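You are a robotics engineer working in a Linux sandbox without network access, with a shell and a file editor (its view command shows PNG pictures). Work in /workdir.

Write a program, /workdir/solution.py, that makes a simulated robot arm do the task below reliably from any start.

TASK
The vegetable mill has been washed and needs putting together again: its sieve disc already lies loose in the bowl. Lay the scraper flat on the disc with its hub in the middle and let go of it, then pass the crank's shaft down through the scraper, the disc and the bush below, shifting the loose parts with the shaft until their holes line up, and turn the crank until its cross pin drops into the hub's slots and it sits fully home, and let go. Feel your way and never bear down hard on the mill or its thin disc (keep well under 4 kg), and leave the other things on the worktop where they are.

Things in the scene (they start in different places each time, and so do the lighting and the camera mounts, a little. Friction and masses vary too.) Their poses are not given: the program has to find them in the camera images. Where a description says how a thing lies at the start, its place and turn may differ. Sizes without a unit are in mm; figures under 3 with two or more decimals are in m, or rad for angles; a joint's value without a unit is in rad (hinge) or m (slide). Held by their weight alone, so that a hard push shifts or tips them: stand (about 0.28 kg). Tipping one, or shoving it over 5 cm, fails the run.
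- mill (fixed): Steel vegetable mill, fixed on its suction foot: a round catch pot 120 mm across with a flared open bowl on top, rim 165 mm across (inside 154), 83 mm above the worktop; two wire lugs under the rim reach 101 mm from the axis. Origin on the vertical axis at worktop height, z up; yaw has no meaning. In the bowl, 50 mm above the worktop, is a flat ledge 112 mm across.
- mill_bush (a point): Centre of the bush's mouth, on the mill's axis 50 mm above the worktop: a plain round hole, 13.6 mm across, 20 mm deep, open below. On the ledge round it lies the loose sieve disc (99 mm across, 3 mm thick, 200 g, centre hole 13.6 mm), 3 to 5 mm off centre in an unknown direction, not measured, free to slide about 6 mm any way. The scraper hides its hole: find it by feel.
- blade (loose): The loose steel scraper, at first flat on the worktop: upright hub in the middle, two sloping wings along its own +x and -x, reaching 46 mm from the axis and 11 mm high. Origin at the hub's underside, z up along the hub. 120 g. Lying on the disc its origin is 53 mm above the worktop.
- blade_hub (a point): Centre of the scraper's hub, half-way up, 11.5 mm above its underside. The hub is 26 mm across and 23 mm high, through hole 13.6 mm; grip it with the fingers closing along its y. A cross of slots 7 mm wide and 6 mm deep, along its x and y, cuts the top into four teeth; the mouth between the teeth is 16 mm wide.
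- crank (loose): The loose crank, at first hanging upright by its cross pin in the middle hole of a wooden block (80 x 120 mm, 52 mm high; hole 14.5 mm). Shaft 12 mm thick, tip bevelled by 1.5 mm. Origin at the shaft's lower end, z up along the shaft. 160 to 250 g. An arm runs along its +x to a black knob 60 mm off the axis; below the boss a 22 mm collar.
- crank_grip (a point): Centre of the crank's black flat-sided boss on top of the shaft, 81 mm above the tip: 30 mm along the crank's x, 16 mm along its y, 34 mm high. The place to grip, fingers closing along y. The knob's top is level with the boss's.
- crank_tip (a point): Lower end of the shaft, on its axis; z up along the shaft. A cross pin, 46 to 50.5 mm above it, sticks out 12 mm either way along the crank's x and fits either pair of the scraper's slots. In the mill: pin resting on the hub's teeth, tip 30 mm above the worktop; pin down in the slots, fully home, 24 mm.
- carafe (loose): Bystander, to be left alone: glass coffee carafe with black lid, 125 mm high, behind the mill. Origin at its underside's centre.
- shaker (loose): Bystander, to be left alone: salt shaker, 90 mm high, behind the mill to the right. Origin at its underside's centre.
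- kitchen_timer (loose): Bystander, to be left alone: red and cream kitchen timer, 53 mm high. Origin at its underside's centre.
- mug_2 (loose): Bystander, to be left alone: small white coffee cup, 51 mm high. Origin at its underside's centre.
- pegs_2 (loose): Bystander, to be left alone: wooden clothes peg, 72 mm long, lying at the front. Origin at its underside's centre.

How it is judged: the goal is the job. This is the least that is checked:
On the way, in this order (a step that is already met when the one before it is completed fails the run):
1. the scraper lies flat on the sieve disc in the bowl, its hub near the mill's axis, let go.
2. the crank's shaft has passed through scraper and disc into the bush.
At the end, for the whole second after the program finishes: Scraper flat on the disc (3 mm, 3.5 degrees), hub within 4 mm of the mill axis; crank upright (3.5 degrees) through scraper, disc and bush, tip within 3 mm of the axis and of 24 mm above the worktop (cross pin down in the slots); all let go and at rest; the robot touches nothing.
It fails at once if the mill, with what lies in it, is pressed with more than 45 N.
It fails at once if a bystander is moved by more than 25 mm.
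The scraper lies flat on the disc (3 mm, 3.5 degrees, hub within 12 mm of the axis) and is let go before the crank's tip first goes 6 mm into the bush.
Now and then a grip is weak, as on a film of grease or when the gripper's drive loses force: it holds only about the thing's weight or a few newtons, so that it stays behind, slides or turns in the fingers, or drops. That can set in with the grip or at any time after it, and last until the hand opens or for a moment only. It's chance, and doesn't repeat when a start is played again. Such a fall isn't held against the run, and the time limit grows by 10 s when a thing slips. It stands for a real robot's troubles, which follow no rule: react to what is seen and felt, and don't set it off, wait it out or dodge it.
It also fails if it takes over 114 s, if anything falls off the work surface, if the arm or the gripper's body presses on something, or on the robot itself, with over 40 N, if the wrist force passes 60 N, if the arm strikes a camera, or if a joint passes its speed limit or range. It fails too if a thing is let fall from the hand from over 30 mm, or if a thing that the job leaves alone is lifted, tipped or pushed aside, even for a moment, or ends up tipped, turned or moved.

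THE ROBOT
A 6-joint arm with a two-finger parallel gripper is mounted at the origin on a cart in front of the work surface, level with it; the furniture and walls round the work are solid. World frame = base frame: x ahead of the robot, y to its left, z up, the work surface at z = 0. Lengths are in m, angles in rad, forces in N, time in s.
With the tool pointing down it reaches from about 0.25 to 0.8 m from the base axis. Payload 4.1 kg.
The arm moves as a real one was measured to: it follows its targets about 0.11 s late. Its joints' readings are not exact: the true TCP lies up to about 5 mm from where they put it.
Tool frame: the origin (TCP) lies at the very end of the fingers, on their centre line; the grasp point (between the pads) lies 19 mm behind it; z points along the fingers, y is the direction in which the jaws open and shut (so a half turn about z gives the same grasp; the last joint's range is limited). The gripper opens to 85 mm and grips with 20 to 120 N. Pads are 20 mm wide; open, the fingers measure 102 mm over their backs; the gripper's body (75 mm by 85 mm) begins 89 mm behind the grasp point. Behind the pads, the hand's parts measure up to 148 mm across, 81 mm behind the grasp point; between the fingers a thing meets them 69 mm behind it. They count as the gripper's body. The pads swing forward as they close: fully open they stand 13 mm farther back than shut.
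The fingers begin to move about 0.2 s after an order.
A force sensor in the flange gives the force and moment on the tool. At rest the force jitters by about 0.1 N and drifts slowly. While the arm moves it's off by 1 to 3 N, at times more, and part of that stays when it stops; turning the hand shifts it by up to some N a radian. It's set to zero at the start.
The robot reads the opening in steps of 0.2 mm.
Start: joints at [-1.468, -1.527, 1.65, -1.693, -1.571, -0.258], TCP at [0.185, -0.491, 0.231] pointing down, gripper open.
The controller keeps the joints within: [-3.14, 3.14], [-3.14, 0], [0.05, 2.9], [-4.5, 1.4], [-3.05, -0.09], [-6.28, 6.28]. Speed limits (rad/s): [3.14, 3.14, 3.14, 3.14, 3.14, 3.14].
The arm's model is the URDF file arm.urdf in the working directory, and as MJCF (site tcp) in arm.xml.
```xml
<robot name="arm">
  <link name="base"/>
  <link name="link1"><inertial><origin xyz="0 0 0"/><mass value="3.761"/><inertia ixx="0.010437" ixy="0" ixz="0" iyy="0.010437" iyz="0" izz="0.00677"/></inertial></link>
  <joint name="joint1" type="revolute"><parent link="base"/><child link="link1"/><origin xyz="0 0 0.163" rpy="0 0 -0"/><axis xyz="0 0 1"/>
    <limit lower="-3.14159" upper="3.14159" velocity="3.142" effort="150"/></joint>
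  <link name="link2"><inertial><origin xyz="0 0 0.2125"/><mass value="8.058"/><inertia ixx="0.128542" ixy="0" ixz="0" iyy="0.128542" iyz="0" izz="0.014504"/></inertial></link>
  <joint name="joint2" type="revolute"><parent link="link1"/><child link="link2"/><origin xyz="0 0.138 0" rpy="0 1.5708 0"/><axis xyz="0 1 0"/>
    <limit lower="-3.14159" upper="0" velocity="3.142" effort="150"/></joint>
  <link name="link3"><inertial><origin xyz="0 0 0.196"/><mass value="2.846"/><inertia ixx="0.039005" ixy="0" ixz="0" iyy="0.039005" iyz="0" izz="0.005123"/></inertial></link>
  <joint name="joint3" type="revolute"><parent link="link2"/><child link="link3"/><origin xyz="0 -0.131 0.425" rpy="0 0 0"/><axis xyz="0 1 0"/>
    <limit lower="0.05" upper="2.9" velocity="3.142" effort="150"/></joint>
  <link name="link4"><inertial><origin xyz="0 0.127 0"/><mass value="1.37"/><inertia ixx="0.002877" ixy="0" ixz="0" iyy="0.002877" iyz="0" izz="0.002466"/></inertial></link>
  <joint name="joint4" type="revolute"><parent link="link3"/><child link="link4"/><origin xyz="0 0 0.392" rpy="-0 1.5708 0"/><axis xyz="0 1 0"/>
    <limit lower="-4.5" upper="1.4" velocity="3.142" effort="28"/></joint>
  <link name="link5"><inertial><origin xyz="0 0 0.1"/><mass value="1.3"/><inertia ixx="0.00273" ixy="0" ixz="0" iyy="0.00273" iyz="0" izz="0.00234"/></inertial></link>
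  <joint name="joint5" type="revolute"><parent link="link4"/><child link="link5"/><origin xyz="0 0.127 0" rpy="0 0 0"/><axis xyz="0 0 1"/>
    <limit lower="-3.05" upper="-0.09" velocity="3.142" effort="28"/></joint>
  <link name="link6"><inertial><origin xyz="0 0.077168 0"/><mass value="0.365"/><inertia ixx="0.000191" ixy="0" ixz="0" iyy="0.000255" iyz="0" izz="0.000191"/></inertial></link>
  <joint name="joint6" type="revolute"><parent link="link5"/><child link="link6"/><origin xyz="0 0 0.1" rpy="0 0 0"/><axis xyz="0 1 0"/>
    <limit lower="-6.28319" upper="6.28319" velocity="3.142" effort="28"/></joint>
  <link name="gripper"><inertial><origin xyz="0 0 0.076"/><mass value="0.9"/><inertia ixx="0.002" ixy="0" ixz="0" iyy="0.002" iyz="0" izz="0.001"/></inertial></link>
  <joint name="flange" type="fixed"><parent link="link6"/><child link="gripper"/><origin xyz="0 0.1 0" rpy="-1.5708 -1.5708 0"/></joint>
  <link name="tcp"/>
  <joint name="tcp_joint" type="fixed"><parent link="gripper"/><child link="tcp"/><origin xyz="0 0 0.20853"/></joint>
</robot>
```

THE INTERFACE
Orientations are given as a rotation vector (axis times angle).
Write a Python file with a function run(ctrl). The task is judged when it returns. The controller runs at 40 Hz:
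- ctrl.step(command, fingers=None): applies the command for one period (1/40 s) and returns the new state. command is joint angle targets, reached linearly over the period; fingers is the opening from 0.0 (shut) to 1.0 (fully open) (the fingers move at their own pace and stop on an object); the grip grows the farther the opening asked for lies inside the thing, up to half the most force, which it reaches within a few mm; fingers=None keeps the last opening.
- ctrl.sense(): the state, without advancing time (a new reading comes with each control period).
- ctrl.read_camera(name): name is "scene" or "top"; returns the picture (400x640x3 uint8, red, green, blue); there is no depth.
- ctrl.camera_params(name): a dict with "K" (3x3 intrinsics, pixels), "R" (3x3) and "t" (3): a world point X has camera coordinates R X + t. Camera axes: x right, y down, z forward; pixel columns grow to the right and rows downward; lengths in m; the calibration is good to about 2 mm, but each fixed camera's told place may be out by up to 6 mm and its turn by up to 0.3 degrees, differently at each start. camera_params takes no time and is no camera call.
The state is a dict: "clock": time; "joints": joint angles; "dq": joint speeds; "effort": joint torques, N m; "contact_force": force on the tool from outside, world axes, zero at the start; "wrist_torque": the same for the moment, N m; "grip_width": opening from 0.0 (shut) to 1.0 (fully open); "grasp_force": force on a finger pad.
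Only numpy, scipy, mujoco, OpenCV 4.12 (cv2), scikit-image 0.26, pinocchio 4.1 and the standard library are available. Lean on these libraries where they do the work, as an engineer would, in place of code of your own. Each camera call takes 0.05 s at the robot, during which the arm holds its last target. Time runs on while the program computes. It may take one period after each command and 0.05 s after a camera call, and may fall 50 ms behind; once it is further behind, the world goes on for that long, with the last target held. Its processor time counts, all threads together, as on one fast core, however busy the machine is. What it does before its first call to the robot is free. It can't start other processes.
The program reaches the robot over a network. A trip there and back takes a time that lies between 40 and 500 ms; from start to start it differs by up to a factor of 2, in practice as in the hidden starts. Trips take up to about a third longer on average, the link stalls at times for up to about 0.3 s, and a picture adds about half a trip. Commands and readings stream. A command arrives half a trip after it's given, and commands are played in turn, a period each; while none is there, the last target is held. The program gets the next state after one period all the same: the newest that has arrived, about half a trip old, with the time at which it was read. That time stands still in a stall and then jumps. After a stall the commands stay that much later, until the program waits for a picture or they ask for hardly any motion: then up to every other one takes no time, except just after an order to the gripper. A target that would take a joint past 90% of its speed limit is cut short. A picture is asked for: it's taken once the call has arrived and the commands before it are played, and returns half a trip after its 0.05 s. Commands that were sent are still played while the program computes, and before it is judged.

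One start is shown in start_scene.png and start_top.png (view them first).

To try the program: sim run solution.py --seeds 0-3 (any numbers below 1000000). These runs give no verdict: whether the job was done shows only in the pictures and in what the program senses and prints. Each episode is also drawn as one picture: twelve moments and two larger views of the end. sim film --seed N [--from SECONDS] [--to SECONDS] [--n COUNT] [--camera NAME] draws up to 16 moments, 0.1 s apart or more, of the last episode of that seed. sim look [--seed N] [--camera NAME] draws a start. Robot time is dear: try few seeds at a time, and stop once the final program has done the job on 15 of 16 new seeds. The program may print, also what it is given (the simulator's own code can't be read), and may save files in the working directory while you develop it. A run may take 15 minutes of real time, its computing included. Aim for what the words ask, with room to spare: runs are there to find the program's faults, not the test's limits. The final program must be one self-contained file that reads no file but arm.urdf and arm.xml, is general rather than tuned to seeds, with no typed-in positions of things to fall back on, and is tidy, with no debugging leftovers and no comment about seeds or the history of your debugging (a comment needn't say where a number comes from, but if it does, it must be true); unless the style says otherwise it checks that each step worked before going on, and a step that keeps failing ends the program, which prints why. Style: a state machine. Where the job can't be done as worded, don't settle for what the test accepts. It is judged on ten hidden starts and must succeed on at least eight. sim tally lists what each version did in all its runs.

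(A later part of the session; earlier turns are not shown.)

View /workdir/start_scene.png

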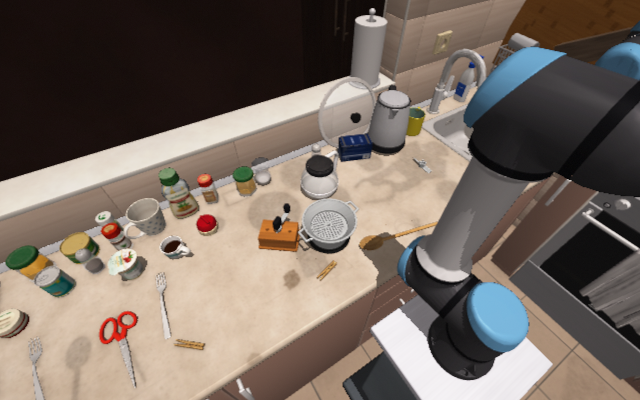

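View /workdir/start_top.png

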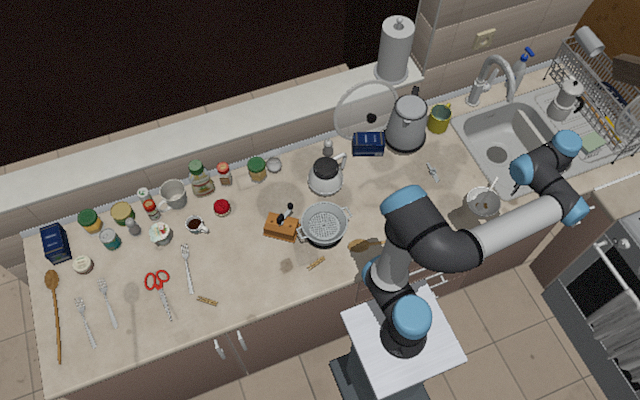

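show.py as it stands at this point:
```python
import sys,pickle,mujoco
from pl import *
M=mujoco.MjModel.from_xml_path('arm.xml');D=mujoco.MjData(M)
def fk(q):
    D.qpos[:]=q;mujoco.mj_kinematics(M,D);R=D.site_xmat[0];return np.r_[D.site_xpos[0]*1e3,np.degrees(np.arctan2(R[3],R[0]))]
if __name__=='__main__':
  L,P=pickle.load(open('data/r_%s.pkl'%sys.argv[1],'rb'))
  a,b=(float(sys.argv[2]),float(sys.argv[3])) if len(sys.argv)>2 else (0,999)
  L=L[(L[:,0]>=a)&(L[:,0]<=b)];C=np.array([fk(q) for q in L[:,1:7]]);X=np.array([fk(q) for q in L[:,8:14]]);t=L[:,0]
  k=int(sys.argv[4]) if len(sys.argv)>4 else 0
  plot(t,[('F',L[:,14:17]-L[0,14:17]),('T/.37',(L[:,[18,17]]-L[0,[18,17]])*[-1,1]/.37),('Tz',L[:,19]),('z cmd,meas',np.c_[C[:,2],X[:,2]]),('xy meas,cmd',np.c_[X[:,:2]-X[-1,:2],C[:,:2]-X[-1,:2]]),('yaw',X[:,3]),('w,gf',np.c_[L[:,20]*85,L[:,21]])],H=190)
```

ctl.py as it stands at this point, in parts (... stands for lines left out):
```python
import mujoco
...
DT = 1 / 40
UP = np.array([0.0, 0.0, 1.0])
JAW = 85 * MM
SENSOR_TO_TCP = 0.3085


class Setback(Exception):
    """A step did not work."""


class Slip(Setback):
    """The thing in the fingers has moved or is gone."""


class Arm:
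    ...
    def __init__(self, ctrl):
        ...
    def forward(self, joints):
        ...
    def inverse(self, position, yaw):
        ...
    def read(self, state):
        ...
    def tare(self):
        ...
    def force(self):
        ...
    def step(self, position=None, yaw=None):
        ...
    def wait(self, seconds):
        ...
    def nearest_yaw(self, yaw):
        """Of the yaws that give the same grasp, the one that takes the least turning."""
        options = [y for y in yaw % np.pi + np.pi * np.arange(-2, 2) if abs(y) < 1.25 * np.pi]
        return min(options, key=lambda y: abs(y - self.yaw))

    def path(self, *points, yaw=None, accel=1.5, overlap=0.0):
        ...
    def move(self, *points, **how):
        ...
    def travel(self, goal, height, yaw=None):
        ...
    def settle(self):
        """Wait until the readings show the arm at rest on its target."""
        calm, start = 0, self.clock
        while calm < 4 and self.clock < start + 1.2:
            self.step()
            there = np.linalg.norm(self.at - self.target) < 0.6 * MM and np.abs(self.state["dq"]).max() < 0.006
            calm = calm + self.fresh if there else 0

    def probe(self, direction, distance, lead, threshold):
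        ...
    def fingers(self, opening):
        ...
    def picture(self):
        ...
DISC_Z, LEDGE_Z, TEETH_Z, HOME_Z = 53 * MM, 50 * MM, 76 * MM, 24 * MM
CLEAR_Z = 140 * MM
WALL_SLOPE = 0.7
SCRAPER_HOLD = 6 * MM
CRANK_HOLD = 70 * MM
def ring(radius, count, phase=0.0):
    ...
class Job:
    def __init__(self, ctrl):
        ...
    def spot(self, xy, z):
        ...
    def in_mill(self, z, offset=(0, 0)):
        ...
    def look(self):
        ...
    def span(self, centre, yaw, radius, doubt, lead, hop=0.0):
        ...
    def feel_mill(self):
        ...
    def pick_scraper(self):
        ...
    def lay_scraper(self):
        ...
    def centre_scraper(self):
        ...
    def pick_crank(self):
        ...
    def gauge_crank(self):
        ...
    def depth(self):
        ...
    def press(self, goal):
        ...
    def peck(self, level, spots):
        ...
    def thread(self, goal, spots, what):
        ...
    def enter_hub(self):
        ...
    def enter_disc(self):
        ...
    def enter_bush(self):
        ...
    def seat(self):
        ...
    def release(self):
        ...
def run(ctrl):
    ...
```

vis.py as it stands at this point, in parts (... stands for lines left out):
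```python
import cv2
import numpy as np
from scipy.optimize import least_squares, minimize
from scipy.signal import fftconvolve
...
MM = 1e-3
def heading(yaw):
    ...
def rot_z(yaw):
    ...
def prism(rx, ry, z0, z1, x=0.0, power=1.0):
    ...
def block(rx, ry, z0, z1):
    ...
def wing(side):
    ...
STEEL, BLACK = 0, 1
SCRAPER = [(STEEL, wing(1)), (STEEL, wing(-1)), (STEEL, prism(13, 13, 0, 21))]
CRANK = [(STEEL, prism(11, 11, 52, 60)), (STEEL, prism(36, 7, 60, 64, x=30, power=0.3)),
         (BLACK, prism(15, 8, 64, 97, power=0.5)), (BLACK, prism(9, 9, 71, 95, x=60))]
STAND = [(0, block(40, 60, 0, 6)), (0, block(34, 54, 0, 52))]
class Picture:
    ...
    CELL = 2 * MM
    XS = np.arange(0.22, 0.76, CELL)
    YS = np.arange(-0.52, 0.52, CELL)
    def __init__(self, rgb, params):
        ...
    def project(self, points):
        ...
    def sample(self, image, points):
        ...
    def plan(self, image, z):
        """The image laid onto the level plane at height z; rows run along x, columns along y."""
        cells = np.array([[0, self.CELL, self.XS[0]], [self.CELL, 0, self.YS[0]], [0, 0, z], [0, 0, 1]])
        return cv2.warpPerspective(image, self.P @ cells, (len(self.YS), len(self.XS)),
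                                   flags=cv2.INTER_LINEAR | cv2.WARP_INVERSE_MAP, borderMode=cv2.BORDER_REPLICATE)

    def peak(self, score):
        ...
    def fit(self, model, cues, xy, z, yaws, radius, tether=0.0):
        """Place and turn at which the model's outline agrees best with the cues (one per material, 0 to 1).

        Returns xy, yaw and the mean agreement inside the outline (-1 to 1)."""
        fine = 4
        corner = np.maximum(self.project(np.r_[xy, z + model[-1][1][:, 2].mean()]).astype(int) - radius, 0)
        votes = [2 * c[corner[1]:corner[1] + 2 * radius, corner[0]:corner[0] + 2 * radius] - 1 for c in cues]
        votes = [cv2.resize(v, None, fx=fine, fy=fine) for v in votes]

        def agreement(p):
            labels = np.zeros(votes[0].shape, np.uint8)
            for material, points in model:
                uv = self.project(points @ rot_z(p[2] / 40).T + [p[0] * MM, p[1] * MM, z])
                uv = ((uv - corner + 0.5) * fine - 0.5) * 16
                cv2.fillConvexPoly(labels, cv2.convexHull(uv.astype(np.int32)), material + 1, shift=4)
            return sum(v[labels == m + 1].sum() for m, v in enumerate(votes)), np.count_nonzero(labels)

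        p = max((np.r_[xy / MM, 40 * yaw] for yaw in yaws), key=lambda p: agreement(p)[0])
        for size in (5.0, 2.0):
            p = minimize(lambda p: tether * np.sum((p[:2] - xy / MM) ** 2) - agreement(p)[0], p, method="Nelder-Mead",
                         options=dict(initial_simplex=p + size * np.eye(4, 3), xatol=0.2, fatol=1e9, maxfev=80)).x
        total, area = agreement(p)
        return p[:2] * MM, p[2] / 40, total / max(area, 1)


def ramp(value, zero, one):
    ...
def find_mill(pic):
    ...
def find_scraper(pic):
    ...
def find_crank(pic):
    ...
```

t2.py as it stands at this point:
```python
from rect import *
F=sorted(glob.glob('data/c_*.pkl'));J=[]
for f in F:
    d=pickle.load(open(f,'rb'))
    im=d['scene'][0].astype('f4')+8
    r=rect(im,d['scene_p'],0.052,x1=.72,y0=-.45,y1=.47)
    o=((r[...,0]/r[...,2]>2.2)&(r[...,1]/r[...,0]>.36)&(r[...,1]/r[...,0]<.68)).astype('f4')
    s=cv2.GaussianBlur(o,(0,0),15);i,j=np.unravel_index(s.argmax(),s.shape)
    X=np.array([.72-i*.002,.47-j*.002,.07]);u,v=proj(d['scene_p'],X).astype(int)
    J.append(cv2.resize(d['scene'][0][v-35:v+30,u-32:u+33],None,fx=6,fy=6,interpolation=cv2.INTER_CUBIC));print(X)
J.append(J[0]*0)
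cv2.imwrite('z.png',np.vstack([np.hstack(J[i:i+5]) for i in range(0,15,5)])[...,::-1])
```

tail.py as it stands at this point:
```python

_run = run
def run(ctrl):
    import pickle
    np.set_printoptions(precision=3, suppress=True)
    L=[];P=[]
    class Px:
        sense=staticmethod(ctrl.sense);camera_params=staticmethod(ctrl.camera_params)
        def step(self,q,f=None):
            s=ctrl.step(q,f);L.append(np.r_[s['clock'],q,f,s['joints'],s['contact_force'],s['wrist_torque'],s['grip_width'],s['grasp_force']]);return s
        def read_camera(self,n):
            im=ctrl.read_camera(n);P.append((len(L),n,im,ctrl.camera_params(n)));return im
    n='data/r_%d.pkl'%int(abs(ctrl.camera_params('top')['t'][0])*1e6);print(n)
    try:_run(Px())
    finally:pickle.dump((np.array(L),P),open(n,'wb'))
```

```bash
cd /workdir; cat > solution.py <<'E'
"""Put the vegetable mill together: the scraper onto the disc, then the crank through scraper, disc and bush.

The camera gives rough places. Touching the bowl gives the mill's axis in the arm's own readings, which also
corrects the places of the other parts. The holes are found by feel. The link is slow and the arm is stiff, so
in a guarded move the target leads the last reading by a short way only: that bounds the force at any delay.
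"""
from collections import Counter

import cv2
import mujoco
import numpy as np
from scipy.optimize import least_squares, minimize
from scipy.signal import fftconvolve
from scipy.spatial.transform import Rotation

cv2.setNumThreads(1)

MM = 1e-3
DT = 1 / 40
UP = np.array([0.0, 0.0, 1.0])

# Heights above the worktop.
RIM_Z, TEETH_Z, DISC_Z, LEDGE_Z = 80.5 * MM, 76 * MM, 53 * MM, 50 * MM
HANGING_Z, PIN_ON_TEETH_Z, HOME_Z = 6 * MM, 30 * MM, 24 * MM  # of the crank's tip
CLEAR_Z = 140 * MM  # above the bystanders
RIM_R = 82.5 * MM
CRANK_LENGTH = 98 * MM

# How far the fingertips are above the lowest point of the part they hold.
SCRAPER_HOLD, CRANK_HOLD = 6 * MM, 70 * MM
# Direction of the scraper's wings and the crank's arm in the mill: the camera then sees the knob beside the hand.
WORK_YAW = np.pi / 2
MAX_SETBACKS = 3  # in any one state


class Setback(Exception):
    """A step did not work."""


class Slip(Setback):
    """The part has moved in the fingers or is gone."""


def heading(yaw):
    return np.array([np.cos(yaw), np.sin(yaw), 0.0])


def turned(yaw, pitch=0.0):
    return Rotation.from_euler("ZY", [yaw, pitch]).as_matrix()


def ramp(value, zero, one):
    return np.clip((value - zero) / (one - zero), 0, 1)


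def ring(radius, count):
    return [radius * heading(2 * np.pi * i / count) for i in range(count)]


# ---------------------------------------------------------------------------------------------- vision

def prism(rx, ry, z0, z1, x=0.0, power=1.0):
    """Corners of an upright round prism with sizes in mm; a power under 1 squares it off."""
    a = np.linspace(0, 2 * np.pi, 16, endpoint=False)
    c, s = (np.sign(v) * np.abs(v) ** power for v in (np.cos(a), np.sin(a)))
    return MM * np.vstack([np.c_[x + rx * c, ry * s, np.full(16, z)] for z in (z0, z1)])


def block(rx, ry, z0, z1):
    return MM * np.array([[x, y, z] for x in (-rx, rx) for y in (-ry, ry) for z in (z0, z1)])


def wing(side):
    section = (-8, 0), (-8, 1.5), (8, 9.5), (8, 11)
    return MM * np.array([[side * x, side * y, z] for x in (10, 46) for y, z in section])


# A model is a list of convex pieces, back to front, each with the index of the cue that shows its material.
BODY, BLACK = 0, 1
SCRAPER = [(BODY, wing(1)), (BODY, wing(-1)), (BODY, prism(13, 13, 0, 21))]
STAND = [(BODY, block(40, 60, 0, 6)), (BODY, block(34, 54, 0, 52))]
KNOB = [(BLACK, prism(9, 9, 70, 93, x=60))]
CRANK_ARM = [(BODY, prism(11, 11, 52, 60)), (BODY, prism(36, 7, 59, 63, x=30, power=0.3))]
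CRANK_IN_STAND = CRANK_ARM + [(BLACK, prism(15, 8, 63, 95, power=0.5))] + KNOB
CRANK_IN_HAND = [(BODY, prism(6, 6, 1, 52))] + CRANK_ARM + KNOB
ARC = 40.0  # fits count angles in mm along an arc of this radius, so that all their unknowns weigh alike


class Picture:
    """A calibrated picture with its colour cues. Hue is used wherever it can be, because shadows keep it."""
    CELL = 2 * MM
    XS = np.arange(0.22, 0.76, CELL)
    YS = np.arange(-0.52, 0.52, CELL)

    def __init__(self, rgb, params):
        self.camera = np.asarray(params["K"]) @ np.c_[params["R"], params["t"]]
        red, green, blue = cv2.split(rgb.astype(np.float32) + 8)
        hue, grey = np.log(blue / red), rgb.astype(np.float32).mean(axis=2)
        self.blueness = hue - np.median(self.plan(hue, 0.0))  # both relative to the worktop
        self.brightness = grey / np.median(self.plan(grey, 0.0))
        self.shade = np.log(grey + 20)
        dark = ramp(self.brightness, 0.65, 0.25)
        self.black = dark * ramp(self.blueness, -0.4, -0.1) * ramp(self.blueness, 0.7, 0.45)
        self.steel = ramp(self.blueness, 0.0, 0.2) * ramp(self.brightness, 0.15, 0.35)
        self.wood = ramp(self.blueness, -0.2, -0.6) * ramp(green / red, 0.35, 0.42) * ramp(green / red, 0.85, 0.75)
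        self.clutter = np.maximum(ramp(np.abs(self.blueness), 0.08, 0.2), ramp(self.brightness, 0.35, 0.2))

    def project(self, points):
        h = points @ self.camera[:, :3].T + self.camera[:, 3]
        return h[..., :2] / h[..., 2:]

    def sample(self, image, xy, z):
        """The image's values on a grid of points at height z."""
        uv = self.project(np.dstack([xy, np.full(xy.shape[:2], z)])).astype(np.float32)
        return cv2.remap(image, uv, None, cv2.INTER_LINEAR, borderMode=cv2.BORDER_REPLICATE)

    def plan(self, image, z):
        """The image laid onto the level plane at height z; rows run along x, columns along y."""
        cells = np.array([[0, self.CELL, self.XS[0]], [self.CELL, 0, self.YS[0]], [0, 0, z], [0, 0, 1]])
        return cv2.warpPerspective(image, self.camera @ cells, (len(self.YS), len(self.XS)),
                                   flags=cv2.INTER_LINEAR | cv2.WARP_INVERSE_MAP, borderMode=cv2.BORDER_REPLICATE)

    def peak(self, score):
        i, j = np.unravel_index(score.argmax(), score.shape)
        return np.array([self.XS[i], self.YS[j]])

    def fit(self, model, cues, place, starts, tether=0.0):
        """The unknowns for which the model's outline agrees best with the cues, and the contrast along it (0 to 1).

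        place(unknowns) gives the model's rotation and origin. A tether holds the first two near their start."""
        fine, radius = 4, 45
        turn, origin = place(starts[0])
        middle = self.project(turn @ np.vstack([points for _, points in model]).mean(axis=0) + origin)
        middle = np.round(middle) + 0.5
        cues = [cv2.resize(cv2.getRectSubPix(cue, (2 * radius,) * 2, middle), None, fx=fine, fy=fine) for cue in cues]
        materials = {material for material, _ in model}

        def draw(p):
            turn, origin = place(p)
            labels = np.zeros(cues[0].shape, np.uint8)
            for material, points in model:
                uv = (self.project(points @ turn.T + origin) - middle + radius) * fine - 0.5
                cv2.fillConvexPoly(labels, cv2.convexHull(np.int32(uv * 16)), material + 1, shift=4)
            return labels

        def cost(p):
            labels = draw(p)
            votes = sum((2 * cues[m][labels == m + 1] - 1).sum() for m in materials)
            return tether * np.sum((p[:2] - starts[0][:2]) ** 2) - votes

        p = min(starts, key=cost)
        for size in (5.0, 2.0):
            simplex = p + size * np.eye(len(p) + 1, len(p))
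            p = minimize(cost, p, method="Nelder-Mead",
                         options=dict(initial_simplex=simplex, xatol=0.2, fatol=np.inf, maxfev=80)).x
        labels = draw(p)
        border = (cv2.dilate(labels, np.ones((5 * fine + 1,) * 2)) > 0) & (labels == 0)
        return p, np.mean([cues[m][labels == m + 1].mean() - cues[m][border].mean() for m in materials])

    def fit_upright(self, model, cues, xy, z, symmetry=2, tether=0.0):
        """Place, yaw and contrast of a part that stands near xy with its origin at height z."""
        starts = [np.r_[xy / MM, ARC * yaw] for yaw in np.radians(np.arange(-180, 180, 10)[:36 // symmetry])]
        p, contrast = self.fit(model, cues, lambda p: (turned(p[2] / ARC), np.r_[p[:2] * MM, z]), starts, tether)
        return p[:2] * MM, p[2] / ARC, contrast


def find_mill(pic):
    """The mill's axis: a ring of the rim's size with the speckle of the sieve inside it."""
    colour = np.dstack([pic.shade, 2 * pic.blueness])
    flat = pic.plan(colour, RIM_Z)
    edges = (((cv2.Sobel(flat, -1, 0, 1) + 1j * cv2.Sobel(flat, -1, 1, 0)) / 8) ** 2).sum(axis=2)
    edges /= np.abs(edges) + 0.02 ** 2
    u = np.arange(-45, 46) * pic.CELL
    offset = u[:, None] + 1j * u
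    band = np.exp(-((np.abs(offset) - RIM_R + MM) / (3 * MM)) ** 2)
    score = fftconvolve(edges, band / band.sum() * np.exp(-2j * np.angle(offset)), "same").real
    speckle = np.minimum(np.abs(pic.shade - cv2.medianBlur(pic.shade, 3)), 0.06)
    score *= ramp(cv2.blur(pic.plan(speckle, DISC_Z), (31, 31)), 0.005, 0.015)
    if score.max() < 0.5:
        return None
    centre = pic.peak(score)
    rays = np.array(ring(1.0, 120))[:, None, :2] * (RIM_R + np.arange(-5, 7.1, 0.25) * MM)[:, None]
    for _ in range(2):
        profiles = cv2.GaussianBlur(pic.sample(colour, centre + rays, RIM_Z), (0, 0), 4, sigmaY=0.7)
        steepest = np.linalg.norm(np.gradient(profiles, axis=1), axis=2).argmax(axis=1)
        rim = (centre + rays[np.arange(len(rays)), steepest]) / MM
        circle = least_squares(lambda p: np.linalg.norm(rim - p[:2], axis=1) - p[2], np.r_[centre, RIM_R] / MM,
                               loss="cauchy")
        centre = circle.x[:2] * MM
    return centre


def find_crank(pic):
    """Place and yaw of the crank in its stand: black boss and knob joined by a steel arm, over orange wood."""
    xy = pic.peak(cv2.GaussianBlur(pic.plan(pic.wood, 35 * MM), (0, 0), 14))
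    for _ in range(2):
        xy, _, _ = pic.fit_upright(STAND, [pic.wood], xy, 0.0)
    cues = [pic.steel * (1 - pic.black), pic.black]
    xy, yaw, contrast = pic.fit_upright(CRANK_IN_STAND, cues, xy, HANGING_Z, symmetry=1, tether=4.0)
    return (xy, yaw) if contrast > 0.3 else None


def find_scraper(pic):
    """Place, yaw and height of the scraper on the worktop: a bluish bar with bare worktop all round it."""
    backdrop = cv2.medianBlur(np.clip(128 + 200 * pic.blueness, 0, 255).astype(np.uint8), 35)
    tint = pic.blueness - (backdrop.astype(np.float32) - 127.5) / 200
    tint *= ramp(pic.blueness, 0.7, 0.5) * ramp(pic.brightness, 0.2, 0.35) * (1 - pic.black ** 4)
    steel, clutter = (pic.plan(cv2.GaussianBlur(cue, (3, 3), 0.5), 8 * MM)[::2, ::2]
                      for cue in (ramp(tint, 0.03, 0.13), pic.clutter))
    x, y = np.mgrid[-68:69:4, -68:69:4]
    scores = []
    for yaw in np.radians(np.arange(0, 180, 15)):
        along, across = np.abs(x * np.cos(yaw) + y * np.sin(yaw)), np.abs(y * np.cos(yaw) - x * np.sin(yaw))
        inside = (along < 44) & (across < 7)
        around = (along < 64) & (across < 36) & ((along > 54) | (across > 20))
        scores.append(fftconvolve(steel, inside / inside.sum(), "same")
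                      - fftconvolve(clutter, 1.5 * around / around.sum(), "same"))
    score = cv2.resize(np.max(scores, axis=0), None, fx=2, fy=2)
    score[cv2.blur(pic.plan(pic.wood, 8 * MM), (45, 45)) > 0.2] = 0  # the crank's arm is such a bar too
    found = []
    while score.max() > 0.35 and len(found) < 3:
        xy = pic.peak(score)
        score[np.hypot(pic.XS[:, None] - xy[0], pic.YS - xy[1]) < 60 * MM] = 0
        full = np.percentile(pic.sample(tint, xy + np.dstack([x, y]) * MM, 8 * MM), 96)
        found.append(pic.fit_upright(SCRAPER, [ramp(tint, 0.0, float(full))], xy, 0.0))
    xy, yaw, contrast = max(found, key=lambda fit: fit[2], default=(None, None, 0.0))
    return (xy, yaw, 0.0) if contrast > 0.55 else None


def find_scraper_in_bowl(pic, empty, mill):
    """Place, yaw and height of the scraper on the disc, from what has changed since the bowl was empty."""
    change = ramp(cv2.GaussianBlur(np.abs(pic.shade - empty.shade), (0, 0), 0.7), 0.02, 0.1)
    near = np.hypot(pic.XS[:, None] - mill[0], pic.YS - mill[1]) < 15 * MM
    xy = pic.peak(near * (1 + cv2.GaussianBlur(pic.plan(change, DISC_Z + 10 * MM), (0, 0), 6)))
    xy, yaw, contrast = pic.fit_upright(SCRAPER, [change], xy, DISC_Z)
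    return (xy, yaw, DISC_Z) if contrast > 0.3 else None


def find_knob(pic, tip, yaw):
    """How far the held crank's knob is from its due place, along the crank's arm and upward; None if not seen."""
    p, contrast = pic.fit(KNOB, [pic.steel, pic.black],
                          lambda p: (turned(yaw), tip + (p[0] * heading(yaw) + p[1] * UP) * MM), [np.zeros(2)])
    return p * MM if contrast > 0.35 else None


def find_held_crank(pic, tip, yaw):
    """Shift of the tip from its due place, and pitch, of a crank that has slid or swung between the pads."""
    pads = (CRANK_HOLD + 14 * MM) * UP

    def place(p):
        turn = turned(yaw, p[2] / ARC)
        return turn, tip + pads - turn @ pads + (p[0] * heading(yaw) + p[1] * UP) * MM

    starts = [np.array([0.0, dz, ARC * pitch]) for dz in (0, -7, -14, -21) for pitch in np.arange(-0.4, 0.9, 0.06)]
    p, contrast = pic.fit(CRANK_IN_HAND, [pic.steel * (1 - pic.black), pic.black], place, starts)
    return (place(p)[1] - tip, p[2] / ARC) if contrast > 0.35 else None


def find_bare_backdrop(pic, z):
    """A place in front of the robot where a crank held at height z is seen against bare worktop."""
    clutter = pic.plan(cv2.blur(pic.clutter, (45, 45)), z + 40 * MM)
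    return pic.peak(-clutter - 0.3 * np.hypot(pic.XS[:, None] - 0.38, pic.YS - 0.15))


# ------------------------------------------------------------------------------------------------- arm

class Arm:
    """Moves a work point (the TCP, or the tip of the held crank) with the tool pointing down."""
    JAW = 85 * MM
    MOMENT_ARM = 0.3085  # from the point that the sensor's moment refers to, to the TCP
    FLIP = np.array([1, -1, -1])  # turns the tool frame into the hand frame, whose z is up

    def __init__(self, ctrl):
        self.model = mujoco.MjModel.from_xml_path("arm.xml")
        self.data = mujoco.MjData(self.model)
        self.ctrl = ctrl
        self.offset = np.zeros(3)  # of the work point from the TCP, in the hand frame
        self.pitch = 0.0
        self.opening = self.JAW
        self.firm_grip = None
        self.slipped = False
        self.wrenches = []
        self.read(ctrl.sense())
        self.joints = np.array(self.state["joints"])
        self.target, hand = self.forward(self.joints)
        self.yaw = np.arctan2(hand[1, 0], hand[0, 0])
        self.tare()

    def forward(self, joints):
        self.data.qpos[:] = joints
        mujoco.mj_kinematics(self.model, self.data)
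        hand = self.data.site_xmat[0].reshape(3, 3) * self.FLIP
        return self.data.site_xpos[0] + hand @ self.offset, hand

    def inverse(self):
        wanted = turned(self.yaw, self.pitch)
        joints, jacobian = self.joints.copy(), np.zeros((6, 6))
        for _ in range(3):
            at, hand = self.forward(joints)
            mujoco.mj_comPos(self.model, self.data)
            mujoco.mj_jac(self.model, self.data, jacobian[:3], jacobian[3:], at, self.model.site_bodyid[0])
            joints += np.linalg.solve(jacobian, np.r_[self.target - at, np.cross(hand.T, wanted.T).sum(axis=0) / 2])
        return joints

    def read(self, state):
        self.fresh = not self.wrenches or state["clock"] > self.clock
        self.state, self.clock = state, state["clock"]
        self.at, hand = self.forward(state["joints"])
        self.lever = hand @ (self.offset - self.MOMENT_ARM * UP)
        self.width, self.squeeze = state["grip_width"] * self.JAW, state["grasp_force"]
        if self.fresh:
            self.wrenches = self.wrenches[-3:] + [np.r_[state["contact_force"], state["wrist_torque"]]]
        if self.firm_grip:
            # The fingers flex, so the width they read changes when the part slides along the pads.
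            width, squeeze = self.firm_grip
            self.slipped |= abs(self.width - width) > 0.45 * MM or self.squeeze < 0.8 * squeeze

    def tare(self):
        self.zero = np.mean(self.wrenches, axis=0)

    @property
    def force(self):
        """Force on the work point. The sideways part comes from the moment, which is far less noisy."""
        _, _, fz, mx, my, _ = np.mean(self.wrenches[-2:], axis=0) - self.zero
        x, y, z = self.lever
        return np.array([(my + x * fz) / z, (y * fz - mx) / z, fz])

    @property
    def empty(self):
        return self.width < 7 * MM

    def shift_work_point(self, shift):
        """Move the work point by a world vector while the arm stays still."""
        self.offset = self.offset + shift @ turned(self.yaw, self.pitch)
        self.target = self.target + shift
        self.read(self.state)

    def step(self, target=None, yaw=None):
        if target is not None:
            self.target, self.yaw = np.array(target), self.yaw if yaw is None else yaw
            self.joints = self.inverse()
        self.read(self.ctrl.step(self.joints, self.opening / self.JAW))

    def check_grip(self):
        if self.slipped:
            raise Slip("the part is gone from the fingers" if self.empty else "the grip has given way")

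    def nearest_yaw(self, yaw):
        """Of the yaws that give the same grasp, the one that takes the least turning."""
        options = [y for y in yaw % np.pi + np.pi * np.arange(-2, 2) if abs(y) < 1.1 * np.pi]
        return min(options, key=lambda y: abs(y - self.yaw))

    def path(self, *points, yaw=None, accel=1.5, overlap=0.0):
        """Targets and yaws, a period apart, along minimum-jerk legs. The turn is made on the longest level leg."""
        corners = np.array([self.target, *points])
        legs = np.c_[np.diff(corners, axis=0), np.zeros(len(points))]
        legs[np.linalg.norm(legs[:, :2], axis=1).argmax(), 3] = 0 if yaw is None else yaw - self.yaw
        lengths = np.linalg.norm(legs[:, :3], axis=1)
        wrist = np.abs(legs[:, 3] - np.diff(np.arctan2(corners[:, 1], corners[:, 0])))
        spans = np.max([np.sqrt(5.8 * lengths / accel), lengths / 0.35, wrist / 1.15 + DT], axis=0)
        starts = np.r_[0, np.cumsum(spans[:-1] - overlap * np.minimum(spans[:-1], spans[1:]))]
        u = np.clip((np.arange(DT, starts[-1] + spans[-1] + DT, DT)[:, None] - starts) / spans, 0, 1)
        return np.r_[self.target, self.yaw] + (u ** 3 * (10 - 15 * u + 6 * u * u)) @ legs

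    def move(self, *points, **how):
        for pose in self.path(*points, **how):
            self.step(pose[:3], pose[3])

    def travel(self, goal, yaw, height=CLEAR_Z):
        """Up to the height, across, and down to the goal; straight there if it is right below."""
        if np.linalg.norm(goal[:2] - self.target[:2]) < 3 * MM and abs(yaw - self.yaw) < 0.05:
            self.move(goal, yaw=yaw)
        else:
            self.move(np.r_[self.target[:2], max(height, self.target[2])], np.r_[goal[:2], max(height, goal[2])],
                      goal, yaw=yaw, overlap=0.3)

    def lean(self, pitch):
        """Tilt the hand about the work point."""
        start = self.pitch
        for u in np.linspace(0, 1, int(abs(pitch - start) / 0.4 / DT) + 2)[1:]:
            self.pitch = start + (pitch - start) * (1 - np.cos(np.pi * u)) / 2
            self.step(self.target)

    def settle(self):
        """Wait until the readings show the arm at rest on its target."""
        calm, start = 0, self.clock
        while calm < 4 and self.clock < start + 2.0:
            self.step()
            there = np.linalg.norm(self.at - self.target) < MM and np.abs(self.state["dq"]).max() < 0.006
            calm = calm + self.fresh if there else 0

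    def probe(self, direction, distance, lead, threshold, give=0.01 * MM):
        """Creep along the direction until something is felt, and return where it is, or None.

        `give` is how far the hand bends, unseen by the joints, for each newton."""
        self.settle()
        self.tare()
        origin, start, ahead = self.target, self.at, 0.0
        while (gone := (self.at - start) @ direction) < distance:
            push = -self.force @ direction
            if push > threshold:
                return origin + direction * (gone - push * give)
            ahead = min(ahead + 4 * lead * DT, gone + lead)
            self.step(origin + direction * ahead)
        return None

    def fingers(self, opening):
        """Open or shut the fingers and return the width they read once they have stopped."""
        self.opening, self.firm_grip, self.slipped = opening, None, False
        before, start, widths = self.width, self.clock, []
        while self.clock < start + 3.0:
            self.step()
            widths += [self.width] * self.fresh
            begun = abs(self.width - before) > MM or self.clock > start + 2.0
            stopped = begun and len(widths) > 4 and np.ptp(widths[-5:]) < 0.3 * MM
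            if stopped or abs(self.width - opening) < 0.5 * MM:
                break
        return self.width

    def grip(self, size, what):
        """Shut the fingers on a part of this size and watch the grip from now on."""
        if not size - 9 * MM < self.fingers(0.0) < size + 2 * MM:
            raise Setback(f"the fingers missed {what}")
        self.firm_grip = self.width, max(self.squeeze, 50.0)

    def try_lift(self):
        """Lift the part just clear of its support, to learn whether it comes along."""
        self.move(self.target + 12 * MM * UP, accel=0.5)
        self.settle()
        self.check_grip()

    def let_go(self, opening):
        """Open the fingers and go back to working with the TCP."""
        self.fingers(opening)
        self.shift_work_point(-turned(self.yaw, self.pitch) @ self.offset)

    def picture(self):
        self.settle()
        pic = Picture(self.ctrl.read_camera("scene"), self.ctrl.camera_params("scene"))
        self.read(self.ctrl.sense())
        return pic


# ------------------------------------------------------------------------------------------------- job

class Job:
    """The state machine. Each state is a method that returns the next state or raises a Setback."""

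    def __init__(self, ctrl):
        self.arm = Arm(ctrl)
        self.home = self.arm.target, self.arm.yaw
        self.correction = np.zeros(3)  # from a place as the camera has it to the same place in the arm's readings
        self.first_picture = self.mill = self.scraper = self.crank = None
        self.hub_missed = False
        self.crank_moved = False
        self.knob = None

    def run(self):
        state, setbacks = self.look, Counter()
        while state:
            print(f"{self.arm.clock:6.1f} s  {state.__name__}")
            try:
                state = state()
            except Setback as why:
                print(f"          setback: {why}")
                setbacks[state.__name__] += 1
                remedy = self.remedy(state, why)
                if remedy is None or setbacks[state.__name__] >= MAX_SETBACKS:
                    print(f"Giving up in {state.__name__}: {why}.")
                    self.arm.move(self.arm.target + MM * UP)
                    return
                state = remedy
        print("The mill is together.")

    def remedy(self, state, why):
        """The state that follows a setback, or None if there is no way on."""
        slip, empty = isinstance(why, Slip), self.arm.empty
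        return {
            self.look: self.step_aside,
            self.feel_mill: self.start_over,
            self.pick_scraper: self.pick_scraper if slip else self.seek_scraper,
            self.lay_scraper: self.seek_scraper,
            self.centre_scraper: self.seek_scraper,
            self.pick_crank: self.pick_crank if slip else self.seek_crank,
            self.carry_crank: self.seek_crank if empty else self.straighten_crank,
            self.straighten_crank: None if empty else self.straighten_crank,
            self.gauge_crank: None if empty else self.straighten_crank,
            self.enter_hub: self.sound_crank if empty or self.tip_height < TEETH_Z - 4 * MM else self.straighten_crank,
            self.enter_disc: self.sound_crank,
            self.enter_bush: self.sound_crank,
            self.seat_crank: self.sound_crank,
            self.sound_crank: None,
            self.regrip_crank: self.sound_crank,
        }.get(state)

    def place(self, xy, z):
        return np.r_[xy, z] + self.correction

    def on_axis(self, z):
        return self.place(self.mill, z)

    @property
    def tip_height(self):
        return self.arm.at[2] - self.correction[2]

    # -------- finding things

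    def look(self):
        pic = self.arm.picture()
        self.first_picture = self.first_picture or pic
        if self.mill is None:
            self.mill = find_mill(pic)
        self.scraper = self.scraper or find_scraper(pic)
        self.crank = self.crank or find_crank(pic)
        for name in ("mill", "scraper", "crank"):
            if getattr(self, name) is None:
                raise Setback(f"the {name} is not to be seen")
        return self.feel_mill

    def step_aside(self):
        """Swing the arm round, so that it hides another part of the worktop."""
        position, yaw = self.home
        self.arm.travel(turned(0.8) @ self.arm.target, yaw, position[2])
        return self.look

    def start_over(self):
        self.arm.travel(*self.home)
        self.mill = None
        return self.look

    def look_from_home(self):
        self.arm.let_go(55 * MM)
        self.arm.travel(*self.home)
        self.arm.lean(0.0)
        return self.arm.picture()

    def seek_scraper(self):
        pic = self.look_from_home()
        self.scraper = find_scraper_in_bowl(pic, self.first_picture, self.mill) or find_scraper(pic)
        if self.scraper is None:
            raise Setback("the scraper is lying flat neither on the worktop nor in the bowl")
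        return self.pick_scraper

    def seek_crank(self):
        self.crank = find_crank(self.look_from_home())
        if self.crank is None:
            raise Setback("the crank is not in its stand, and I cannot stand up one that has fallen")
        return self.pick_crank

    def span_bowl(self, centre, yaw, radius, doubts, hop=0.0, **touch):
        """Touch the bowl's wall on both sides along the yaw; return the true middle and half the free width."""
        arm, along, reached = self.arm, heading(yaw), []
        for side, doubt in zip((1, -1), doubts):
            start = centre + side * along * (radius - doubt)
            inward = (centre - arm.target) * [0.08, 0.08, 0]
            arm.move(arm.target + inward + hop * UP, start + hop * UP, start, yaw=yaw, overlap=0.6)
            wall = arm.probe(side * along, 2 * doubt + 2 * MM, **touch)
            arm.check_grip()
            if wall is None:
                raise Setback("the bowl's wall was not felt where it should be")
            reached.append(side * (wall - centre) @ along)
            radius = 2 * radius - reached[0]
        return centre + along * (reached[0] - reached[1]) / 2, np.mean(reached)

    def feel_mill(self):
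        """Touch the bowl's wall four times and the disc once with the shut fingers."""
        arm, touch = self.arm, dict(lead=2.2 * MM, threshold=0.6, give=0.1 * MM)
        centre, radius, doubt = np.r_[self.mill, DISC_Z + 13 * MM], 53 * MM, 16 * MM
        arm.opening = 0.0
        arm.travel(centre + (radius - doubt) * heading(-np.pi / 2), -np.pi / 2, 0.17)
        centre, radius = self.span_bowl(centre, -np.pi / 2, radius, (doubt, 7 * MM), **touch)
        centre, radius = self.span_bowl(centre, 0.0, radius, (doubt - 2 * MM, 3 * MM), **touch)
        # The wall flares, so the free width tells roughly how high above the disc the fingers are.
        above_disc = 11.4 * MM + (radius - 53 * MM) / 0.7
        beside_hole = centre + 20 * MM * heading(np.pi)
        arm.move(beside_hole, beside_hole - (above_disc - 2.5 * MM) * UP)
        disc = arm.probe(-UP, 6 * MM, lead=0.7 * MM, threshold=3.0)
        arm.move(arm.target + 20 * MM * UP)
        if disc is None:
            raise Setback("the disc was not felt")
        self.correction = np.r_[centre[:2] - self.mill, disc[2] - DISC_Z]
        return self.pick_scraper

    # -------- the scraper

    def nudge_hub(self, where, yaw):
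        """Pinch the hub above the wings, which slides it midway between the fingers."""
        self.arm.move(where + 15 * MM * UP)
        self.arm.move(self.arm.target, yaw=yaw)
        self.arm.fingers(22 * MM)
        felt = self.arm.squeeze > 3 and self.arm.width < 26 * MM
        self.arm.fingers(50 * MM)
        return felt

    def pick_scraper(self):
        arm = self.arm
        xy, yaw, z = self.scraper
        if arm.firm_grip:
            arm.fingers(55 * MM)
        arm.opening = 55 * MM
        if self.hub_missed:
            arm.travel(self.place(xy, z + 15 * MM), arm.nearest_yaw(yaw + np.pi / 2))
            self.nudge_hub(self.place(xy, z), arm.yaw)
            arm.move(arm.target, yaw=arm.nearest_yaw(yaw))
        arm.travel(self.place(xy, z + SCRAPER_HOLD), arm.nearest_yaw(yaw))
        self.hub_missed = True
        arm.grip(26 * MM, "the scraper's hub")
        self.hub_missed = False
        arm.try_lift()
        return self.lay_scraper

    def lay_scraper(self):
        arm = self.arm
        laid = self.on_axis(DISC_Z + SCRAPER_HOLD)
        arm.travel(laid + 50 * MM * UP, arm.nearest_yaw(WORK_YAW), CLEAR_Z + SCRAPER_HOLD)
        arm.settle()
        gap = 22 * MM if arm.slipped else 3.5 * MM  # a scraper that has slid hangs lower
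        if not arm.empty:
            arm.move(laid + gap * UP)
            contact = arm.probe(-UP, gap + 3 * MM, lead=0.7 * MM, threshold=2.5)
            if contact is not None:
                arm.move(contact)
            elif not arm.slipped:
                print("          the disc gave no clear push back")
        if arm.empty:
            raise Slip("the scraper fell from the fingers")
        arm.fingers(50 * MM)
        return self.centre_scraper

    def centre_scraper(self):
        """The grip centred the hub across the wings only; centre it along them, and feel that it stands there."""
        if not self.nudge_hub(self.on_axis(DISC_Z), WORK_YAW - np.pi / 2):
            raise Setback("the hub is not standing in the middle of the bowl")
        return self.pick_crank

    # -------- bringing the crank

    def pick_crank(self):
        arm = self.arm
        xy, yaw = self.crank
        arm.opening = 50 * MM
        if arm.firm_grip:
            arm.fingers(50 * MM)
        arm.travel(self.place(xy, HANGING_Z + CRANK_HOLD), yaw)
        arm.grip(16 * MM, "the crank's boss")
        arm.try_lift()
        arm.shift_work_point(-CRANK_HOLD * UP)
        self.crank_moved = False
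        return self.carry_crank

    def see_knob(self):
        pic = self.arm.picture()
        self.arm.check_grip()
        knob = find_knob(pic, self.arm.target - self.correction, self.arm.yaw)
        if knob is None:
            raise Slip("the crank's knob is not where it should be")
        return knob

    def carry_crank(self):
        arm = self.arm
        arm.travel(self.on_axis(TEETH_Z + 30 * MM), WORK_YAW)
        along, up = self.see_knob()
        print("knob", along / MM, up / MM)
        if abs(along) > 12 * MM or abs(up) > (8 if self.crank_moved else 4) * MM:
            raise Slip("the crank has turned or slid in the fingers")
        arm.shift_work_point(along * heading(WORK_YAW))
        return self.gauge_crank

    def straighten_crank(self):
        """See how the crank now sits in the fingers and tilt the hand until the shaft is upright."""
        arm = self.arm
        self.crank_moved = True
        arm.travel(self.place(find_bare_backdrop(self.first_picture, CLEAR_Z), CLEAR_Z), WORK_YAW, CLEAR_Z + 0.01)
        for _ in range(3):
            pic = arm.picture()
            if arm.empty:
                raise Slip("the crank fell from the fingers")
            arm.firm_grip, arm.slipped = (arm.width, arm.squeeze), False
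            seen = find_held_crank(pic, arm.target - self.correction, arm.yaw)
            if seen is None:
                raise Setback("the crank cannot be made out in the fingers")
            shift, pitch = seen
            print("held", shift / MM, np.degrees(pitch))
            arm.shift_work_point(shift)
            if abs(arm.pitch - pitch) > 0.7:
                raise Setback("the crank hangs too far askew")
            arm.lean(arm.pitch - pitch)
            if abs(pitch) < 0.05:
                return self.carry_crank
            arm.move(self.place(arm.target[:2] - self.correction[:2] - shift[:2], CLEAR_Z))
        raise Setback("the crank swings loose in the fingers")

    def gauge_crank(self):
        """Touch the bowl's wall with the tip, to learn where along the pads the shaft is."""
        arm, along = self.arm, heading(WORK_YAW)
        centre, radius = self.on_axis(72 * MM), 64.6 * MM
        doubts = (11 * MM, 10 * MM) if self.crank_moved else (6 * MM, 4 * MM)
        arm.move(centre + 16 * MM * UP + (radius - doubts[0]) * along, arm.target * [0, 0, 0] + centre + (radius - doubts[0]) * along, overlap=0.3)
        middle, felt = self.span_bowl(centre, WORK_YAW, radius, doubts, hop=16 * MM,
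                                      lead=1.3 * MM, threshold=0.3, give=0.25 * MM)
        print("gauge", (middle - centre)[1] / MM, felt / MM)
        arm.shift_work_point(centre - middle)
        clear = arm.target + 16 * MM * UP + 5 * MM * along
        if self.crank_moved or abs(felt - radius) > 2 * MM:
            tooth = self.on_axis(TEETH_Z) + 10 * MM * heading(WORK_YAW + np.pi / 4)
            gap = 4 * MM + (radius - felt) / 0.7
            arm.move(clear, tooth + 14 * MM * UP, tooth + gap * UP, overlap=0.5)
            contact = arm.probe(-UP, 8 * MM, lead=0.7 * MM, threshold=2.5)
            if contact is None:
                raise Setback("the hub's teeth were not felt")
            print("tooth", (contact - tooth)[2] / MM)
            arm.shift_work_point(tooth - contact)
            clear = tooth + 8 * MM * UP
        arm.move(clear, self.on_axis(TEETH_Z + 8 * MM), self.on_axis(TEETH_Z + 2.5 * MM), overlap=0.5)
        arm.settle()
        arm.tare()
        return self.enter_hub

    # -------- threading the shaft

    def feed(self, lead, turn=0.0):
        """One period of feeding the tip down, pressing lightly on what it meets and giving way sideways."""
        arm = self.arm
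        arm.check_grip()
        force, target = arm.force, arm.target.copy()
        if arm.fresh:
            target[:2] += 0.2 * MM * DT * np.sign(force[:2]) * np.maximum(np.abs(force[:2]) - 1.0, 0)
        lead = lead if force[2] < 5 else min(lead, 0.5 * MM)
        target[2] = max(target[2] - 4 * lead * DT, arm.at[2] - lead)
        arm.step(target, arm.yaw + turn)

    def press(self, goal, lead=0.9 * MM):
        """Feed the tip down to the goal height. Returns None, or the height at which it was stopped."""
        arm, trail, start = self.arm, [], self.arm.clock
        while self.tip_height > goal:
            self.feed(lead)
            if arm.fresh:
                trail = trail + [(arm.clock, self.tip_height)] if arm.force[2] > 4.5 else []
            if trail and arm.clock - trail[0][0] > 0.4:
                if np.interp(arm.clock - 0.3, *np.transpose(trail)) - self.tip_height < 0.1 * MM:
                    print("   stopped", self.tip_height / MM, arm.force)
                    return self.tip_height + arm.force[2] * 0.01 * MM
                if trail[0][1] - self.tip_height > 3.5 * MM and self.tip_height > LEDGE_Z - 5 * MM:
                    raise Slip("the fingers are sliding down the boss")
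            if arm.clock > start + 15:
                raise Setback("the shaft is binding")
        return None

    def dab(self, level, spots):
        """Dab the tip on a surface at one spot after another, and stop over the first at which it sinks in.

        The tip is lifted between dabs so that it does not drag the loose part along. Tried spots leave the list."""
        arm = self.arm
        high, low = (self.correction[2] + level + dz for dz in (0.8 * MM, -0.5 * MM))
        arm.move(np.r_[arm.target[:2], high])
        while spots:
            xy = spots.pop(0)[:2]
            down = arm.path(np.r_[xy, high], np.r_[xy, low], accel=0.3)[:, :3]
            stay = [down[-1]] * (6 if spots else 24)
            for target in np.vstack([down, stay, np.linspace(down[-1], np.r_[xy, high], 5)]):
                arm.step(target)
                arm.check_grip()
                if self.tip_height < level - 0.3 * MM and arm.force[2] < 5:
                    print("   sank", (arm.at - self.on_axis(0))[:2] / MM)
                    arm.move(np.r_[arm.target[:2], high], np.r_[arm.at[:2], high], accel=0.3)
                    arm.settle()
                    return True
        return False

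    def thread(self, surface, depth, pattern, what):
        """Get the tip this deep into a hole in the surface, trying the pattern round the axis if it is stopped."""
        goal, spots = surface - depth, [self.on_axis(0) + offset for offset in pattern]
        for _ in range(6):
            level = self.press(goal)
            if level is None:
                return
            if level > surface - 0.8 * MM:
                surface = level
            elif self.dab(level, [self.arm.at + offset for offset in ring(1.3 * MM, 6)]):
                continue  # it had caught on its bevel
            if not self.dab(surface, spots):
                break
        raise Setback(f"the tip did not find the hole in {what}")

    def enter_hub(self):
        self.thread(TEETH_Z, 7.5 * MM, ring(4 * MM, 6) + ring(7.5 * MM, 10), "the scraper")
        if self.press(DISC_Z + 2 * MM, lead=1.3 * MM) is not None:
            raise Setback("the tip was stopped above the disc")
        return self.enter_disc

    def enter_disc(self):
        self.thread(DISC_Z, 2 * MM, ring(4 * MM, 10) + ring(6.3 * MM, 14) + ring(2 * MM, 5), "the disc")
        return self.enter_bush

    def enter_bush(self):
        """Draw the disc and the scraper onto the axis with the shaft, and go on down."""
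        self.arm.move(self.on_axis(LEDGE_Z + 0.8 * MM), accel=0.1)
        self.thread(LEDGE_Z, 3.5 * MM, ring(2.5 * MM, 6) + ring(5 * MM, 10), "the bush")
        return self.seat_crank

    def seat_crank(self):
        """Feed the shaft home, turning the crank for as long as its pin rests on the teeth."""
        if self.press(PIN_ON_TEETH_Z + 1.5 * MM, lead=1.3 * MM) is not None:
            raise Setback("the shaft stuck in the bush")
        level = self.press(HOME_Z - 2 * MM)
        for turn in (0.35, -2.1):
            if level is None or level < HOME_Z + 2 * MM:
                break
            for _ in range(int(abs(turn) / 0.35 / DT)):
                self.feed(0.45 * MM, np.sign(turn) * 0.35 * DT)
                if self.tip_height < level - 0.8 * MM:
                    break
            level = self.press(HOME_Z - 2 * MM)
        if level is None or level > HOME_Z + 2 * MM:
            raise Setback("the pin did not come to rest in the slots")
        return self.sound_crank

    def sound_crank(self):
        """Let go, and feel with the shut fingers how high the top of the crank stands."""
        arm = self.arm
        arm.move(np.r_[arm.target[:2], arm.at[2] + 0.1 * MM])
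        self.tip_xy = arm.target[:2]
        arm.let_go(35 * MM)
        arm.lean(0.0)
        for highest in (PIN_ON_TEETH_Z, DISC_Z):
            arm.move(np.r_[self.tip_xy, self.correction[2] + highest + CRANK_LENGTH + 3 * MM])
            if arm.fingers(0.0) < 3 * MM:
                break
            arm.fingers(35 * MM)
        else:
            raise Setback("the crank is not standing in the hub")
        top = arm.probe(-UP, 13 * MM, lead=0.9 * MM, threshold=3.0)
        arm.move(arm.target + 6 * MM * UP)
        if top is None:
            raise Setback("the crank is not in the mill")
        self.standing = top[2] - self.correction[2] - CRANK_LENGTH
        print(f"          the crank's tip is {self.standing / MM:.1f} mm above the worktop")
        return self.withdraw if self.standing < HOME_Z + 2 * MM else self.regrip_crank

    def regrip_crank(self):
        arm = self.arm
        arm.fingers(35 * MM)
        arm.move(np.r_[self.tip_xy, self.correction[2] + self.standing + CRANK_HOLD])
        arm.settle()
        arm.grip(16 * MM, "the crank's boss")
        arm.shift_work_point(-CRANK_HOLD * UP)
        arm.move(arm.target + MM * UP, accel=0.1)
        arm.settle()
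        arm.tare()
        if self.standing > (DISC_Z + LEDGE_Z) / 2:
            return self.enter_disc
        return self.enter_bush if self.standing > LEDGE_Z - 3 * MM else self.seat_crank

    def withdraw(self):
        self.arm.move(self.arm.target + 60 * MM * UP)
        self.arm.settle()
        return None


def run(ctrl):
    Job(ctrl).run()
E
cat > t4.py <<'E'
import pickle,glob,time,solution as S
from solution import *
from show import fk
np.set_printoptions(precision=3,suppress=True,linewidth=200)
o=Picture.fit_upright;log=[]
def fu(self,m,*a,**k):
    r=o(self,m,*a,**k);log.append((m,r));return r
Picture.fit_upright=fu
E=[]
for f in sorted(glob.glob('data/c_*.pkl')):
    d=pickle.load(open(f,'rb'));t=time.process_time();log.clear()
    pic=Picture(d['scene'][0],d['scene_p']);m=find_mill(pic);s=find_scraper(pic);c=find_crank(pic)
    st=[r for m_,r in log if m_ is STAND][-1];E.append((log[-1][1][0]-st[0])*1e3)
    print(f[7:13],m,s and np.r_[s],np.array([r[2] for m_,r in log if m_ is SCRAPER]),c and np.r_[c],round(log[-1][1][2],2),round(st[2],2),E[-1].round(1),find_bare_backdrop(pic,.14),round(time.process_time()-t,2))
print(np.mean(E,0))
for n,sh,g in [(284954,(4.45,-.85,1.63),-.63),(284274,(5.6,-10.5,1.9),-3.5),(273206,(-2.97,-3.1,1.76),-6.2),(284466,(-.13,-2.3,1.7),1.86),(275121,(-4.97,-5.27,1.94),-4.4),(280046,(5.66,-3.7,1.95),.07)]:
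    L,P=pickle.load(open('data/r_%d.pkl'%n,'rb'));i,_,im,p=P[1];tip=(fk(L[i-1,1:7])[:3]-sh-70*UP)*MM
    k=find_knob(Picture(im,p),tip,np.pi/2);print(n,k is not None and k/MM,-g)
E
python t4.py
```

```text
247808 [0.463 0.077] [ 0.404 -0.288 -0.306  0.   ] [0.691 0.348 0.443] [0.558 0.24  0.285] 0.65 0.85 [-0.9  0.1] [0.282 0.232] 0.36
255107 [0.554 0.043] [ 0.526  0.296 -1.075  0.   ] [0.741 0.376] [ 0.496 -0.291  0.737] 0.65 0.72 [0.4 0.6] [0.336 0.196] 0.29
268474 [0.508 0.019] [ 0.613  0.215 -0.252  0.   ] [0.78] [ 0.4   -0.202  1.363] 0.7 0.77 [0.1 0.2] [0.358 0.24 ] 0.28
269239 [ 0.533 -0.088] [ 0.398 -0.222 -2.01   0.   ] [0.659 0.247] [0.33  0.381 0.752] 0.64 0.84 [-1.4  0.3] [0.364 0.172] 0.34
273206 [ 0.519 -0.075] [ 0.456 -0.348 -2.927  0.   ] [0.729 0.365 0.475] [0.413 0.337 0.129] 0.72 0.86 [-2.2  0.8] [0.4   0.168] 0.34
275121 [0.582 0.025] [ 0.519 -0.258 -1.626  0.   ] [0.661] [0.376 0.286 0.992] 0.58 0.83 [-0.1  0.9] [0.348 0.046] 0.28
276926 [0.571 0.077] [ 0.377  0.256 -1.335  0.   ] [0.763 0.487] [ 0.572 -0.179  0.078] 0.55 0.78 [ 1.1 -0.5] [0.348 0.064] 0.3
278867 [0.563 0.007] [ 0.445  0.302 -0.62   0.   ] [0.75] [ 0.438 -0.359 -0.377] 0.68 0.86 [-0.6  1.2] [0.4   0.234] 0.27
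280046 [0.562 0.118] [ 0.407  0.227 -1.111  0.   ] [0.556 0.719 0.31 ] [ 0.447 -0.207  0.178] 0.51 0.73 [-0.8  1.1] [0.362 0.086] 0.32
280567 [ 0.621 -0.052] [ 0.56   0.266 -1.462  0.   ] [0.751 0.516 0.538] [ 0.54  -0.254  0.607] 0.53 0.82 [0.7 0.8] [0.38 0.15] 0.32
280947 [0.558 0.091] [ 0.571 -0.411 -1.158  0.   ] [0.766 0.525 0.562] [0.434 0.229 0.672] 0.7 0.8 [0.  0.1] [0.358 0.058] 0.36
284274 [0.551 0.101] [ 0.381 -0.239 -2.461  0.   ] [0.708] [0.387 0.402 0.351] 0.76 0.87 [-2.  -0.8] [0.354 0.068] 0.27
284466 [ 0.508 -0.01 ] [ 0.431  0.335 -1.332  0.   ] [0.672 0.313 0.43 ] [ 0.388 -0.332  0.659] 0.65 0.76 [0.6 0.2] [0.404 0.21 ] 0.31
284954 [0.462 0.061] [ 0.457 -0.31  -1.904  0.   ] [0.733 0.411 0.468] [ 0.494  0.284 -0.842] 0.7 0.79 [-0.4 -0.2] [ 0.33  -0.002] 0.31
[-0.39  0.34]
284954 [0.01  2.976] 0.63
284274 [1.478 0.889] 3.5
273206 [7.106 1.501] 6.2
284466 [-1.234  2.33 ] -1.86
275121 [2.438 0.591] 4.4
280046 [0.017 1.161] -0.07
```

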